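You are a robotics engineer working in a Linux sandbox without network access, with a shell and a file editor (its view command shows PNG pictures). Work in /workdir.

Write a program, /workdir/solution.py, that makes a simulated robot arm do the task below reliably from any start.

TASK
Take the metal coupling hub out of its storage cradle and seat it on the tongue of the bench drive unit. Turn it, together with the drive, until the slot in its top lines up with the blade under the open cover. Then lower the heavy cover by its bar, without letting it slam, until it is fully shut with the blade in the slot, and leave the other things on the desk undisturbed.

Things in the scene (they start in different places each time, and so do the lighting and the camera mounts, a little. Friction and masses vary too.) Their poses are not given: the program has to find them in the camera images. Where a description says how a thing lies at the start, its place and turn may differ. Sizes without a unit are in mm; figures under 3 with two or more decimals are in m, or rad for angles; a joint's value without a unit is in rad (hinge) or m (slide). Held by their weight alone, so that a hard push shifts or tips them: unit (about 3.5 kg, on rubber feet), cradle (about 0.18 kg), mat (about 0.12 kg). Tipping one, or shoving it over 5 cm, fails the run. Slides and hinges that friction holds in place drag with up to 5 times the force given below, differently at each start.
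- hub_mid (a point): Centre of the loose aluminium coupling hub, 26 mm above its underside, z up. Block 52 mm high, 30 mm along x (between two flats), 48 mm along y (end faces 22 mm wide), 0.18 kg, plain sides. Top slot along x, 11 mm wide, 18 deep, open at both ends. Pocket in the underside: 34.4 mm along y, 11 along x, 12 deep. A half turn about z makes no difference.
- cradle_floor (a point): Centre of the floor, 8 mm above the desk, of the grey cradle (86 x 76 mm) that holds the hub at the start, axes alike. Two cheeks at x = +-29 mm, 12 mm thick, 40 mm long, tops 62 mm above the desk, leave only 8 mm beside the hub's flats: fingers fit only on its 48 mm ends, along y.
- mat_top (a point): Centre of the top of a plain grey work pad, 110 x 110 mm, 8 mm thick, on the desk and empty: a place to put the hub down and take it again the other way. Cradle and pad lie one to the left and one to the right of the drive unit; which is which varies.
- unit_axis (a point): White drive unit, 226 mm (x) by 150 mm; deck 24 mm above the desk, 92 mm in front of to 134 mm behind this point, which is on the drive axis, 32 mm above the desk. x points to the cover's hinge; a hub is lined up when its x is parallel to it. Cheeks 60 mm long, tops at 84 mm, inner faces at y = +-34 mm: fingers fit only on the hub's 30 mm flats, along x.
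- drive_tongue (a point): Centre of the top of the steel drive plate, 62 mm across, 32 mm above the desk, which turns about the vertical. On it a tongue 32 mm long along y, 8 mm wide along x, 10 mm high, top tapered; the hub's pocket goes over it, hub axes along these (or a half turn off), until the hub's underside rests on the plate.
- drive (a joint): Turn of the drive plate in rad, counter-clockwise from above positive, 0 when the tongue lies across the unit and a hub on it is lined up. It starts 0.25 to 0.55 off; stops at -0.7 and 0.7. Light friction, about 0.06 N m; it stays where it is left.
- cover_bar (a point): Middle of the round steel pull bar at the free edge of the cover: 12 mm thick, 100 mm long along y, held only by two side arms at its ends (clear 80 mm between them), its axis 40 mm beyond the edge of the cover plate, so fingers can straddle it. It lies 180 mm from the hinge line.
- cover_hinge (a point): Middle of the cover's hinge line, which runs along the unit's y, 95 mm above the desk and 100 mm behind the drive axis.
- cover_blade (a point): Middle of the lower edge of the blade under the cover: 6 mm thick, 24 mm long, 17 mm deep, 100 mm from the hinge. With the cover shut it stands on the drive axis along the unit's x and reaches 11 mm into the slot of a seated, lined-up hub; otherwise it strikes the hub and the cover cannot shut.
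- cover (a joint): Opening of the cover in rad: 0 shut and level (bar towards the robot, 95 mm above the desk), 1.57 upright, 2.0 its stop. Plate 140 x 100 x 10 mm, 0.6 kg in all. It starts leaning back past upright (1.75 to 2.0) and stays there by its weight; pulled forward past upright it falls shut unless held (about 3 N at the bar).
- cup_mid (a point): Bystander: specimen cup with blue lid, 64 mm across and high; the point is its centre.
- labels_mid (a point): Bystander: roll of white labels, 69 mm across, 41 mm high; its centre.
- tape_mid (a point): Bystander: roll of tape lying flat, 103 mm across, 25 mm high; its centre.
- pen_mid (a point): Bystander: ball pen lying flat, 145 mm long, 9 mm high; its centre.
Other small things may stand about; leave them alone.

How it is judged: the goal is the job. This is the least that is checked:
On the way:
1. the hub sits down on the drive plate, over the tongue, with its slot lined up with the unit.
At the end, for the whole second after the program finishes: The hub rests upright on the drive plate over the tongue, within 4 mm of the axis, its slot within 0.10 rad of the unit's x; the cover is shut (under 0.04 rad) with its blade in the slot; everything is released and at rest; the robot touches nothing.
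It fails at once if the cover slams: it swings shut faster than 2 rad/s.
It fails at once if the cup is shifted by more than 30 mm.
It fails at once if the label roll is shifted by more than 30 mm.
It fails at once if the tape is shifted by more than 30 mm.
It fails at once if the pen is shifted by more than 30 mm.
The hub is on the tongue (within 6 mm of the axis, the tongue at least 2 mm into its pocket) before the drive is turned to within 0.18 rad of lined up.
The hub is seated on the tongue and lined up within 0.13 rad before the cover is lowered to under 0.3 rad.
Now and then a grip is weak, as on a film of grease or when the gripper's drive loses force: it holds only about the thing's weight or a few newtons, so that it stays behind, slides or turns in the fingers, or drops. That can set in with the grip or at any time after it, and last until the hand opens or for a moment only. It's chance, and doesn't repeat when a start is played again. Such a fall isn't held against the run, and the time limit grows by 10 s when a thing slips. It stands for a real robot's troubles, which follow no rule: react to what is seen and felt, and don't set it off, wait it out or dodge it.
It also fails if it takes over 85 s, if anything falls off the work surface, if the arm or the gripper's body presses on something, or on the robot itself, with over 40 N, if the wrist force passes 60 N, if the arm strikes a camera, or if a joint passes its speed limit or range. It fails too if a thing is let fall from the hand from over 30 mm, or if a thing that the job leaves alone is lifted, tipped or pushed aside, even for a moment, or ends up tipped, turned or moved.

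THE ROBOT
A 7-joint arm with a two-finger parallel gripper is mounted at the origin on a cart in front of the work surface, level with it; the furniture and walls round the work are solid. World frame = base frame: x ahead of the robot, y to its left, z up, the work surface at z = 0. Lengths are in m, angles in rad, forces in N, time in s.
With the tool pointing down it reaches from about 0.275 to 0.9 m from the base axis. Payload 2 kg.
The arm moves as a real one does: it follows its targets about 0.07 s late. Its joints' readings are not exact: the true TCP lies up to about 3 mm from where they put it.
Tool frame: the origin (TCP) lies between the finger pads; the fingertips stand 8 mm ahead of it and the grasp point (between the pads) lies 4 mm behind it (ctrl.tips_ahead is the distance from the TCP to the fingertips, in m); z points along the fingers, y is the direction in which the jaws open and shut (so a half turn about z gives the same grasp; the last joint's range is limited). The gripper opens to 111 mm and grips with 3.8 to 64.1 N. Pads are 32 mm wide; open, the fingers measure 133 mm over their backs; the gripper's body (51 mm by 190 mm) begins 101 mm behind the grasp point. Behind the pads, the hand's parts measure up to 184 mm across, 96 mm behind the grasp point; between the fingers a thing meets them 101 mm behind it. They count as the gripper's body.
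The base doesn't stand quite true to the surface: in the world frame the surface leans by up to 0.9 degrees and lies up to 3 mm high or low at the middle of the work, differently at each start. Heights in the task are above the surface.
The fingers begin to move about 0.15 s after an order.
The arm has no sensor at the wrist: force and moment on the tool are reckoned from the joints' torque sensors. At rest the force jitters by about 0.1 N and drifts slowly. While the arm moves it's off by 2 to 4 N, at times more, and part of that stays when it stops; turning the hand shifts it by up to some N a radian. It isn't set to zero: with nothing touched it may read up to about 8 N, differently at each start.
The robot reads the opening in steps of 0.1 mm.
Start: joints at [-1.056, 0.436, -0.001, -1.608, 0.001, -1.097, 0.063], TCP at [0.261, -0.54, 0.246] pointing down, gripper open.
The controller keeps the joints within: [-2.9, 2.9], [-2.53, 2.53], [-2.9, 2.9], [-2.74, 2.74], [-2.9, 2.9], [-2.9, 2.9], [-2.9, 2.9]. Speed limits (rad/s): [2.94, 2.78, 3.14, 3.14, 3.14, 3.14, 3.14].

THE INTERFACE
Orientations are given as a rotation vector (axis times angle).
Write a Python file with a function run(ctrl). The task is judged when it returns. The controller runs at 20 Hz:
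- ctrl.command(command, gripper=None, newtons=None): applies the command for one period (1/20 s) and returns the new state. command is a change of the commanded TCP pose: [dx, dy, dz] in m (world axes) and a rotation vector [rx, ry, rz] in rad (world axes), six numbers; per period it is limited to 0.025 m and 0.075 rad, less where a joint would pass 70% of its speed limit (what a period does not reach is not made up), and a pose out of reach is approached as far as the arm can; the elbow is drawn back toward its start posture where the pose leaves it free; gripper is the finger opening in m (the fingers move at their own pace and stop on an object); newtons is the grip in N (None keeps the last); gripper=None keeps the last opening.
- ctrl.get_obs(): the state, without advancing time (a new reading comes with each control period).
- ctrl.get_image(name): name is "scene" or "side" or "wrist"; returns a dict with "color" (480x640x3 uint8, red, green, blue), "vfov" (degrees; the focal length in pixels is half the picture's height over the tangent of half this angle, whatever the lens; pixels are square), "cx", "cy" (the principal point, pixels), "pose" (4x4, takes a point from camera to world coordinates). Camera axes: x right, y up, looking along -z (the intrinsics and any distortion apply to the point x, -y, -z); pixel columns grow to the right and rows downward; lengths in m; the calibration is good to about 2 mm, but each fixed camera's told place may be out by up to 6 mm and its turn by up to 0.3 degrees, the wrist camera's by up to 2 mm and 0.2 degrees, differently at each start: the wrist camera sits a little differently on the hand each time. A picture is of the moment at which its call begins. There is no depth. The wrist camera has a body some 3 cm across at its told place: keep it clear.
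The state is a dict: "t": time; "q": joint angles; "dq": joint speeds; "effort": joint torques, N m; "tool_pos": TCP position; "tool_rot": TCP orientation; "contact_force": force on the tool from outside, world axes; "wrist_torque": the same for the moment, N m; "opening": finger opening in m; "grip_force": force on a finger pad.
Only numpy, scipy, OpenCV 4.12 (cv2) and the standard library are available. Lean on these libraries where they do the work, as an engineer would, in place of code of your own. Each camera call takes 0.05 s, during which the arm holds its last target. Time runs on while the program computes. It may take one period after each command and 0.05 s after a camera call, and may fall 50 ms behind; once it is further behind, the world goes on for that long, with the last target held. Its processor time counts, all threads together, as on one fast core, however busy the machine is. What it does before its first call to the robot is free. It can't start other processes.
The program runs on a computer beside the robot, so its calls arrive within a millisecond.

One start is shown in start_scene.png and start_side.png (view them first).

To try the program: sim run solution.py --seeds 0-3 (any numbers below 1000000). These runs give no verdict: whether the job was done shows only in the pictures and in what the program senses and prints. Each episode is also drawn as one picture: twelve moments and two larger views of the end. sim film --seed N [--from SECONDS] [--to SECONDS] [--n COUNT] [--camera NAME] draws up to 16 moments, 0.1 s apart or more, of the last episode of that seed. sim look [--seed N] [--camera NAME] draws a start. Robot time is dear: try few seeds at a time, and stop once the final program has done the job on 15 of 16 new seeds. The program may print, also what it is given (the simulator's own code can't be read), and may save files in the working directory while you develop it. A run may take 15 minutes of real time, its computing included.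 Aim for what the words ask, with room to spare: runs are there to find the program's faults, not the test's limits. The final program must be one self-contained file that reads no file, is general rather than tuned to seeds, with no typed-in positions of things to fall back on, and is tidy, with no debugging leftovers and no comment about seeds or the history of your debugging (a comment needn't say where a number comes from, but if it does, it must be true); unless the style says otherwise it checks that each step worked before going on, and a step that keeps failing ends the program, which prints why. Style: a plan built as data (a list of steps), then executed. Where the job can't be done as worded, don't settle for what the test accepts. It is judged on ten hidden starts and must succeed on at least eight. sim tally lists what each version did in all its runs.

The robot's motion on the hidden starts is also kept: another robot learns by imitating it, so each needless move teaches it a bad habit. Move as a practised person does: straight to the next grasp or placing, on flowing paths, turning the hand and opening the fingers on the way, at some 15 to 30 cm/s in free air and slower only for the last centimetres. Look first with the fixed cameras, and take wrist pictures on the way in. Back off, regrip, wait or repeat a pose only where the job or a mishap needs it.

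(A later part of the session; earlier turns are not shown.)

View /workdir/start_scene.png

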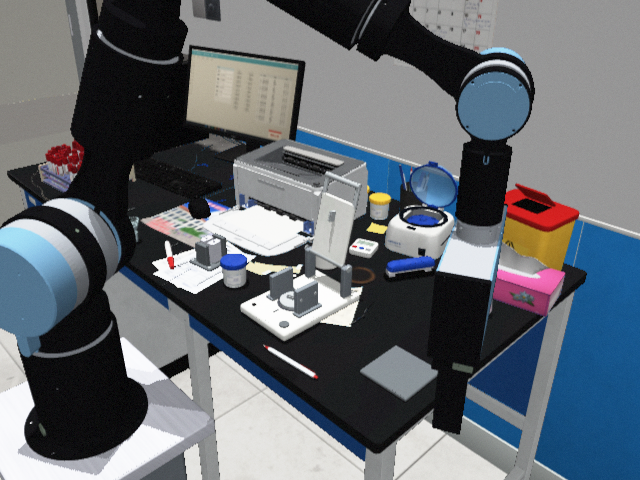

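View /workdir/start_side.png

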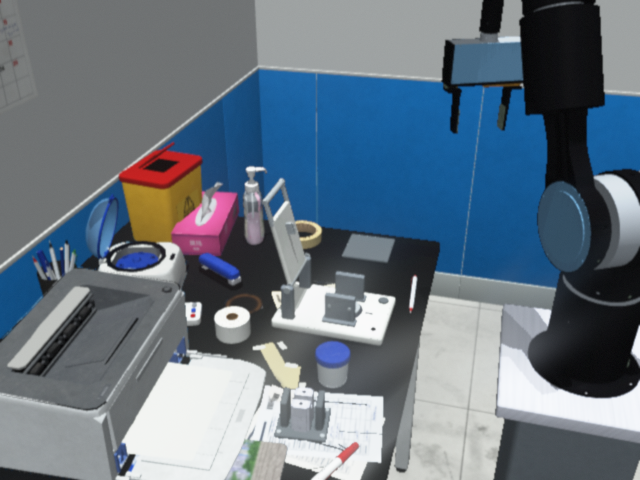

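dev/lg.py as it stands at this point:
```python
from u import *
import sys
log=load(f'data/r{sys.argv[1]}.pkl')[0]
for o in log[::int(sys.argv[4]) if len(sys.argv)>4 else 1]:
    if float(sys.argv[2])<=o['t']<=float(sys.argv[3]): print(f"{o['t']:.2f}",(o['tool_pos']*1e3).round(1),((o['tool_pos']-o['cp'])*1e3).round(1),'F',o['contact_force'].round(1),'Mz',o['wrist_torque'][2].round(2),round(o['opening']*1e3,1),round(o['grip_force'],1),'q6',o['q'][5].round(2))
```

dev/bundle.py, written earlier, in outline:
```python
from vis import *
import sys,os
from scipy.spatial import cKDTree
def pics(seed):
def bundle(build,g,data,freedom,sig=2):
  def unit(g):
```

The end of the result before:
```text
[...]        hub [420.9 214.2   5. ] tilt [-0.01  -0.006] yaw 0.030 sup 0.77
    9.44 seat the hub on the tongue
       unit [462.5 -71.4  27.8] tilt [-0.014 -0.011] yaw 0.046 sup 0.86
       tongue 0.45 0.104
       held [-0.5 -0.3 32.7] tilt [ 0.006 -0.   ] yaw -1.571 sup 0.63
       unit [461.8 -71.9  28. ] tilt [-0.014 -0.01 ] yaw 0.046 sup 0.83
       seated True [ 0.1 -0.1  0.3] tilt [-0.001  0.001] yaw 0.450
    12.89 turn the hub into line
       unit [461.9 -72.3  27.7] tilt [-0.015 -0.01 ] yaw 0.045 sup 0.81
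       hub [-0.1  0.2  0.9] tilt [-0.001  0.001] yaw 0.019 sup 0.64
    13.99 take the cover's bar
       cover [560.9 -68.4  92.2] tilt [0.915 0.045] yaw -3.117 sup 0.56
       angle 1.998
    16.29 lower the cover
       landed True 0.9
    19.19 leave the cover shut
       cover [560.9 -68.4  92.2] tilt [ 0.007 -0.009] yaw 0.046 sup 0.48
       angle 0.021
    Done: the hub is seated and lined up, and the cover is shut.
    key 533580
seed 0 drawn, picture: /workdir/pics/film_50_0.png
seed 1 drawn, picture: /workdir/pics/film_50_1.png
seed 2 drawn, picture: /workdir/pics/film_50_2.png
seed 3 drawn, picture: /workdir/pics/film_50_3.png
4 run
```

```bash
cd /workdir; python3 dev/lg.py 2 8.7 13.3 3; python3 - <<'E'
import sys;sys.path.insert(0,'dev')
from bundle import *
log=load('data/r1.pkl')[0];c=0
for o in log:
    c+=o['cmd'][5]
    if 12.3<o['t']<13.9 or 16.6<o['t']<17.4: print(round(o['t'],2),round(yaw_of(pose(rotvec=o['tool_rot'])),3),round(c-1.12,3),round(o['opening'],4),o['wrist_torque'][2].round(2),o['contact_force'].round(0))
L=[]
for s in range(4):
    P=pics(s);U=[(p,T) for n,p,T in P if n=='unit'][:2]
    for p,T in U:
        g=grid(.035,.035,.00016)+.006*EZ;L.append(cv2.resize(p.sample(p.project(apply(T,g)))[...,::-1].clip(0,255).astype(np.uint8),(480,480)))
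    for n,p,T in P:
        if n=='cover':L.append(draw(p,[(COVER,T)],h=100 if T[2,2]<.5 else 150,size=480))
mont(L,4)
E
```

View /workdir/pics/z.png

```text
8.75 [454.9 162.9  41. ] [ 0.3 -0.3  0.4] F [-0.9 -2.8 -5.1] Mz 0.21 67.7 0.0 q6 -0.57
8.90 [454.7 163.2  40.7] [0.2 0.1 0. ] F [ 0.6 -3.  -2.9] Mz 0.26 29.9 39.2 q6 -0.57
9.05 [454.6 162.6  42. ] [ 0.  -0.6 -5.2] F [-0.2 -2.7 -8. ] Mz 0.21 29.9 40.0 q6 -0.57
9.20 [452.4 161.5  58.1] [ -2.2  -1.7 -15.2] F [-1.5 -2.8 -8.9] Mz 0.24 29.9 21.3 q6 -0.6
9.35 [453.5 161.7  95.2] [ -1.   -1.5 -17.2] F [-0.6 -1.7 -6. ] Mz 0.14 29.9 21.3 q6 -0.68
9.50 [456.4 160.  132.4] [-2.3  9.1 -6.2] F [-1.7 -0.4 -5.2] Mz 0.2 29.9 21.3 q6 -0.75
9.65 [464.3 138.4 148.5] [-5.  18.3  3.1] F [-0.7 -0.4 -3.9] Mz 0.11 29.9 21.3 q6 -0.78
9.80 [476.5  99.8 148. ] [-5.5 16.8  2.3] F [-1.6 -1.5 -6.8] Mz 0.11 29.9 21.3 q6 -0.78
9.95 [489.   60.8 147.7] [-5.6 14.7  1.7] F [-0.8 -1.2 -6.9] Mz 0.07 29.9 21.3 q6 -0.79
10.15 [504.3  16.1 148.7] [-2.9  7.   2.4] F [-0.5 -2.2 -7.3] Mz 0.12 29.9 21.3 q6 -0.79
10.30 [514.  -10.  148.6] [-3.8 11.8  5.2] F [ 0.7 -1.5 -6.2] Mz 0.09 29.9 21.3 q6 -0.8
10.45 [521.7 -34.5 140.6] [-0.7  0.2 10. ] F [-0.6 -2.8 -6. ] Mz 0.1 29.9 21.3 q6 -0.79
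10.65 [522.  -36.4 117.1] [-0.8 -0.9  5.4] F [-0.2 -0.8 -6.5] Mz 0.12 29.9 21.3 q6 -0.75
10.80 [523.6 -34.5 103.6] [0.7 1.4 6.5] F [ 0.6 -1.5 -5.5] Mz 0.12 29.9 21.3 q6 -0.71
10.95 [522.3 -35.2  90.7] [0.  0.7 3.8] F [ 0.3 -2.5 -6.9] Mz 0.19 29.9 21.3 q6 -0.69
11.10 [522.  -35.8  82.3] [0.1 0.1 2.8] F [ 0.3 -2.2 -6. ] Mz 0.17 29.9 21.3 q6 -0.66
11.25 [521.9 -36.   77. ] [ 0.1 -0.2  1.6] F [-0.3 -1.7 -5.7] Mz 0.13 29.9 21.3 q6 -0.65
11.40 [522.1 -36.1  74.2] [ 0.4 -0.4  1.8] F [-0.2 -1.9 -5.2] Mz 0.13 29.9 21.3 q6 -0.64
11.55 [522.1 -36.   71.3] [ 0.4 -0.5  1.9] F [-0.4 -2.2 -5.3] Mz 0.16 29.9 21.3 q6 -0.64
11.70 [521.8 -35.8  68.1] [ 0.2 -0.4  1.4] F [-0.2 -2.3 -5.7] Mz 0.18 29.9 21.3 q6 -0.63
11.85 [521.8 -35.7  65.6] [ 0.1 -0.4  0.9] F [ 0.4 -2.  -5.3] Mz 0.16 29.9 21.3 q6 -0.62
12.00 [521.9 -35.7  64.1] [ 0.1 -0.5  0.9] F [ 0.5 -2.1 -5.1] Mz 0.16 29.9 21.3 q6 -0.62
12.15 [522.  -35.8  62.9] [ 0.3 -0.6  1.2] F [-0.2 -2.  -1.5] Mz 0.15 29.9 21.3 q6 -0.62
12.30 [522.  -35.8  61.4] [ 0.3 -0.6  1.2] F [-0.  -2.2 -1.6] Mz 0.16 29.9 21.3 q6 -0.61
12.45 [521.9 -35.6  59.7] [ 0.3 -0.5  1. ] F [ 0.1 -2.4 -1.6] Mz 0.16 29.9 21.3 q6 -0.61
12.60 [521.9 -35.5  58.3] [ 0.2 -0.4  0.6] F [ 0.1 -2.5 -2.1] Mz 0.18 29.9 21.3 q6 -0.61
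12.75 [521.9 -35.5  57.7] [ 0.2 -0.4  0.3] F [ 0.3 -2.3 -1.8] Mz 0.19 29.9 21.3 q6 -0.6
12.95 [521.9 -35.5  57.4] [ 0.2 -0.4 -0. ] F [ 0.6 -2.2 -1.6] Mz 0.19 29.9 21.3 q6 -0.6
13.10 [521.5 -35.4  57.4] [-0.1 -0.3  0. ] F [ 0.7 -2.3 -5. ] Mz 0.2 29.9 21.3 q6 -0.6
13.25 [521.9 -35.7  57.7] [ 0.3 -0.6  0.2] F [ 0.2 -1.7 -5.2] Mz 0.33 29.9 21.3 q6 -0.61
12.32 -1.005 -0.995 0.0298 -0.01 [ 1. -2. -2.]
12.37 -1.005 -0.995 0.0298 -0.03 [ 0. -3. -2.]
12.42 -1.005 -0.995 0.0298 -0.03 [ 0. -3. -1.]
12.47 -1.006 -0.995 0.0298 -0.03 [ 0. -2. -1.]
12.52 -1.005 -0.995 0.0298 -0.03 [ 0. -2. -1.]
12.57 -1.005 -0.995 0.0298 -0.09 [-1. -2. 10.]
12.62 -1.005 -1.001 0.0298 -0.03 [-1. -1. 13.]
12.67 -1.01 -1.012 0.0298 -0.02 [ 0. -2. -1.]
12.72 -1.021 -1.029 0.0298 -0.07 [-1. -2. -1.]
12.77 -1.037 -1.051 0.0298 -0.02 [-0. -1. -1.]
12.82 -1.058 -1.079 0.0298 -0.03 [ 0. -2. -2.]
12.87 -1.084 -1.113 0.0298 0.03 [ 1. -1. -2.]
12.92 -1.115 -1.146 0.0298 0.09 [ 1. -2. -1.]
12.97 -1.146 -1.18 0.0298 0.23 [ 0. -2.  1.]
13.02 -1.178 -1.213 0.0299 0.19 [-0. -3.  1.]
13.07 -1.211 -1.247 0.0299 0.2 [-0. -3.  1.]
13.12 -1.244 -1.28 0.0299 0.19 [-1. -3.  1.]
13.17 -1.277 -1.308 0.0299 0.15 [-1. -3.  1.]
13.22 -1.305 -1.331 0.0299 0.1 [-2. -3.  1.]
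13.27 -1.329 -1.347 0.0299 0.15 [-1. -2.  1.]
13.32 -1.347 -1.359 0.0299 0.12 [-2. -1.  5.]
13.37 -1.359 -1.364 0.0299 0.14 [-1. -2.  5.]
13.42 -1.367 -1.364 0.0298 0.19 [-1. -2. -1.]
13.47 -1.371 -1.364 0.0299 0.17 [-1. -1.  3.]
13.52 -1.373 -1.364 0.036 -0.03 [-0. -2.  1.]
13.62 -1.373 -1.364 0.0429 -0.03 [-1. -2.  1.]
13.67 -1.373 -1.364 0.0436 -0.01 [-0. -2.  1.]
13.72 -1.373 -1.364 0.0438 -0.02 [-0. -2. -0.]
13.77 -1.372 -1.364 0.0475 0.02 [ 0. -2. -2.]
13.82 -1.372 -1.364 0.0492 0.02 [-0. -2. -2.]
13.87 -1.371 -1.364 0.0497 -0.05 [-1. -1. -3.]
16.62 -1.336 -1.325 0.0357 -0.15 [-2. -3.  1.]
16.67 -1.336 -1.325 0.0298 -0.16 [-2. -2.  2.]
16.72 -1.336 -1.325 0.0298 -0.14 [-2. -3. -0.]
16.77 -1.337 -1.328 0.0298 -0.13 [-2. -3. -1.]
16.82 -1.34 -1.335 0.0298 -0.11 [-1. -3. -1.]
16.87 -1.344 -1.342 0.0298 -0.04 [-1. -2. -2.]
16.92 -1.351 -1.349 0.0298 -0.09 [-1. -3. -2.]
16.97 -1.358 -1.356 0.0298 -0.1 [-2. -3. -2.]
17.02 -1.365 -1.363 0.0298 -0.03 [-2. -2. -2.]
17.07 -1.371 -1.366 0.0298 0.03 [-2. -2. -1.]
17.12 -1.375 -1.366 0.0298 0.05 [-2. -1.  0.]
17.17 -1.376 -1.366 0.0298 0.09 [-2. -2.  1.]
17.22 -1.378 -1.366 0.036 -0.17 [-2. -2.  1.]
17.32 -1.379 -1.366 0.0428 -0.15 [-2. -2.  0.]
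17.37 -1.378 -1.366 0.0434 -0.11 [-1. -2. -0.]
```

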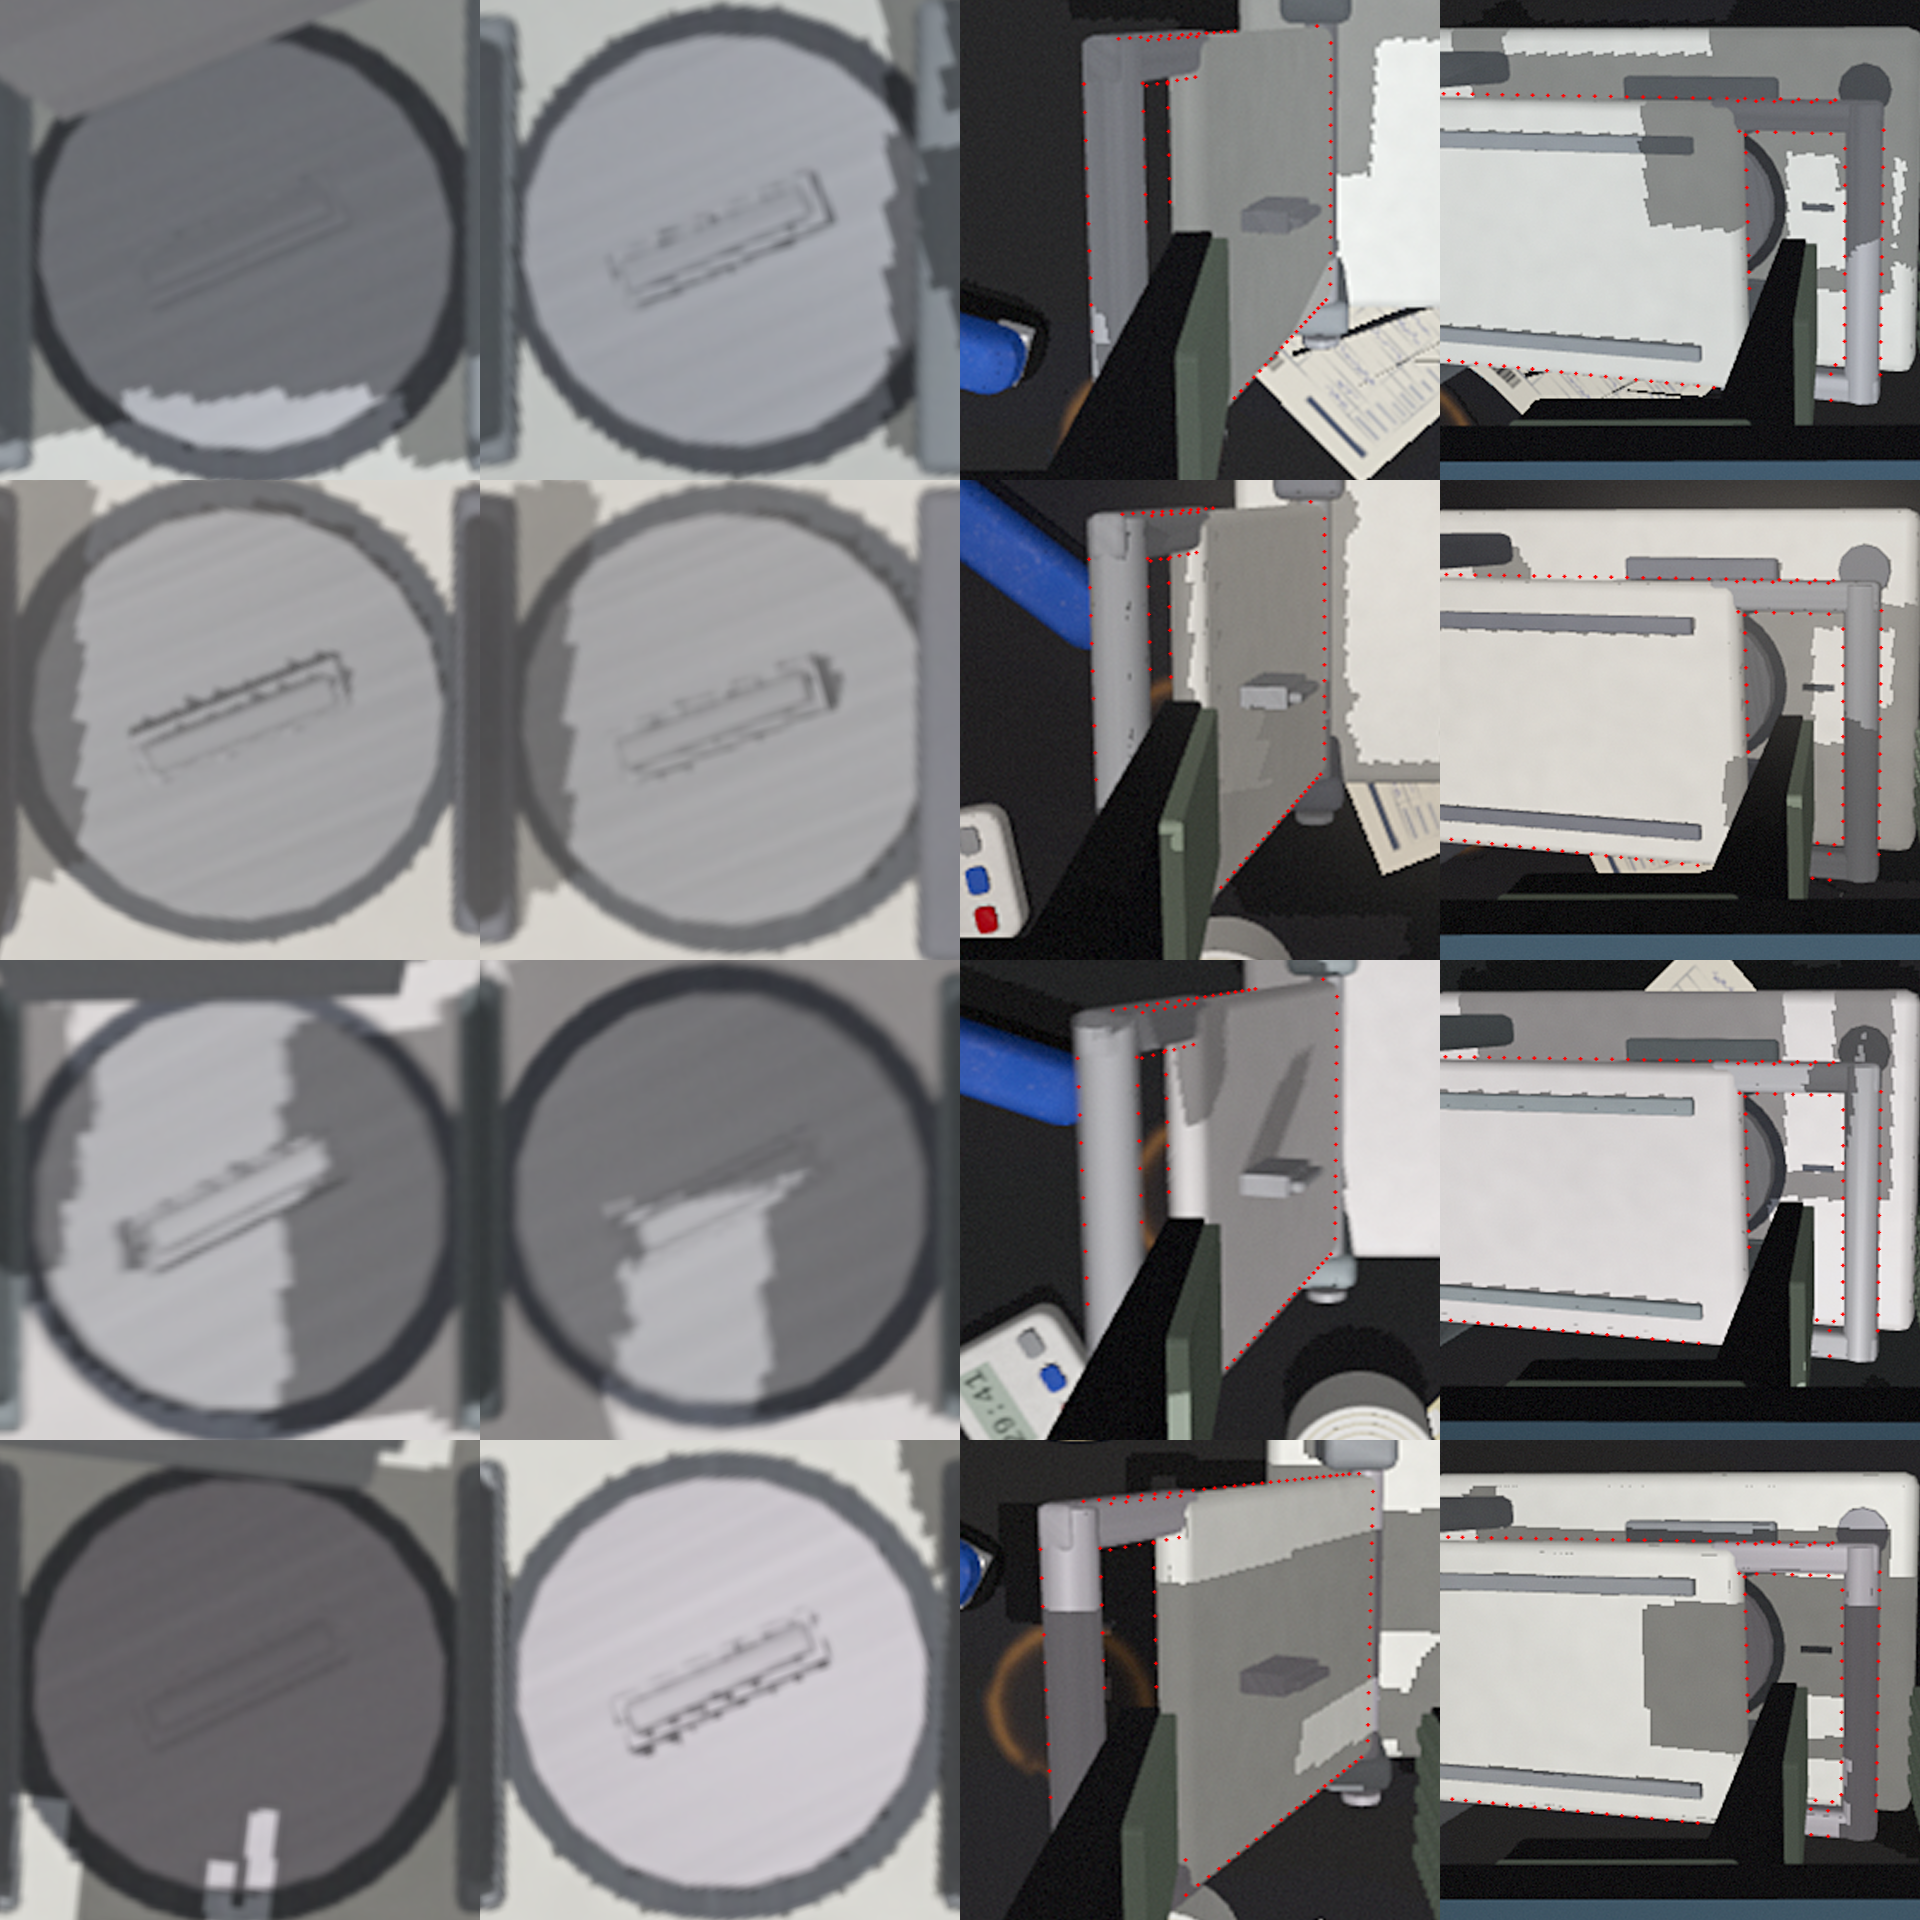

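```bash
cd /workdir; cat > dev/t3.py <<'E'
from bundle import *
def ev(picture,unit,sat,hx,hy,z=6):
    x,y=np.meshgrid(np.arange(-hx,hx+.1,.5)*MM,np.arange(-hy+.5,hy,1)*MM,indexing='ij')
    spun=np.exp(1j*DRIVE_ANGLES)[:,None]*(x+1j*y).ravel()
    points=apply(unit,np.stack([spun.real,spun.imag,np.full(spun.shape,z*MM)],-1))
    grey=np.log(picture.sample(picture.project(points)).mean(-1)+10).reshape(-1,*x.shape)
    a=np.tanh(np.diff(grey,axis=1)/sat)
    return np.sum(a[:,:,:hy].mean(2)*a[:,:,hy:].mean(2),1)
for s in sys.argv[1:]:
    P=pics(s)
    for p,T in [(p,T) for n,p,T in P if n=='unit'][:2]:
        o=''
        for a in((.04,7.5,14),(.02,7.5,14),(.01,7.5,14),(.01,14,14),(.005,14,14)):
            e=ev(p,T,*a);b=DRIVE_ANGLES[e.argmax()];o+=f' | {b:.2f} {e.max():5.2f} {e[abs(DRIVE_ANGLES-b)>.07].max():5.2f}'
        print(s,o)
    for n,p,T in P:
        if n=='unit':U=T
        if n=='cover':
            c,su=fit([p],COVER,T,[.002,.002,0,0,.05,0],[(UNIT,U)]);U2,s2=fit([p],UNIT,U,[.002,.002,.002,.002,.002,.01],[(COVER,c)]);c2,s3=fit([p],COVER,cover_pose(U2,cover_angle(U,c)),[.001,.001,0,0,.05,0],[(UNIT,U2)])
            print('     cover',np.round([cover_angle(U,T),cover_angle(U,c),su,cover_angle(U2,c2),s2,s3],3),((U2-U)[:3,3]*1e3).round(1))
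E
python3 dev/t3.py 0 1 2 3 5
```

```text
0  | 0.41  3.60  0.00 | 0.41  8.35  0.00 | 0.41 13.60  0.30 | 0.41 16.51  0.82 | 0.41 24.26  2.02
0  | 0.41  7.23  0.11 | 0.41 11.23  0.20 | 0.41 15.42  0.59 | 0.41 17.99  0.99 | 0.41 26.04  2.43
     cover [1.818 1.819 0.649 1.815 0.855 0.607] [0.5 0.1 1.2]
     cover [ 0.028 -0.005  0.46  -0.019  0.741  0.46 ] [1.2 0.5 1.1]
1  | 0.37  9.58  0.02 | 0.37 12.49  0.15 | 0.37 15.04  1.46 | 0.37 20.07  2.18 | 0.37 28.67  4.52
1  | 0.37  5.97  0.32 | 0.37 10.06  1.13 | 0.37 13.05  2.25 | 0.37 17.14  3.16 | 0.37 25.51  4.99
     cover [1.798 1.798 0.625 1.796 0.848 0.721] [0.  0.8 0.6]
     cover [ 0.036  0.017  0.546 -0.02   0.76   0.576] [1.2 1.1 0.8]
2  | 0.45  8.03  2.17 | 0.45 11.12  4.16 | 0.45 13.48  5.76 | 0.45 15.04  6.49 | 0.45 19.22  8.56
2  | 0.33  2.98  2.52 | 0.33  4.14  3.44 | 0.43  5.07  5.00 | 0.44  7.11  5.35 | 0.44 11.41  7.21
     cover [1.843 1.84  0.586 1.839 0.861 0.566] [-0.  -0.   1.7]
     cover [ 0.012 -0.     0.484  0.002  0.778  0.476] [0.3 0.5 0. ]
3  | 0.44  3.78  0.05 | 0.44  9.18  0.46 | 0.44 15.30  1.49 | 0.44 19.21  2.82 | 0.44 26.18  4.95
3  | 0.45 10.21  0.12 | 0.45 13.50  1.52 | 0.45 16.18  2.72 | 0.44 19.20  1.92 | 0.44 25.04  2.66
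     cover [1.998 1.999 0.504 2.001 0.846 0.584] [-0.3 -0.2  0.5]
     cover [ 0.021  0.003  0.572 -0.006  0.738  0.555] [0.3 0.5 0.6]
5  | 0.39  8.17  0.29 | 0.39 11.46  0.33 | 0.39 13.48  0.62 | 0.39 14.87  2.31 | 0.39 18.71  2.12
5  | 0.39  9.34  0.37 | 0.39 11.76  0.57 | 0.39 13.95  0.86 | 0.39 19.22  0.87 | 0.39 26.27  2.46
     cover [1.902 1.906 0.627 1.909 0.866 0.641] [-0.5  0.2  0.4]
     cover [ 0.009 -0.045  0.618 -0.021  0.79   0.541] [ 0.9  0.4 -0.4]
```

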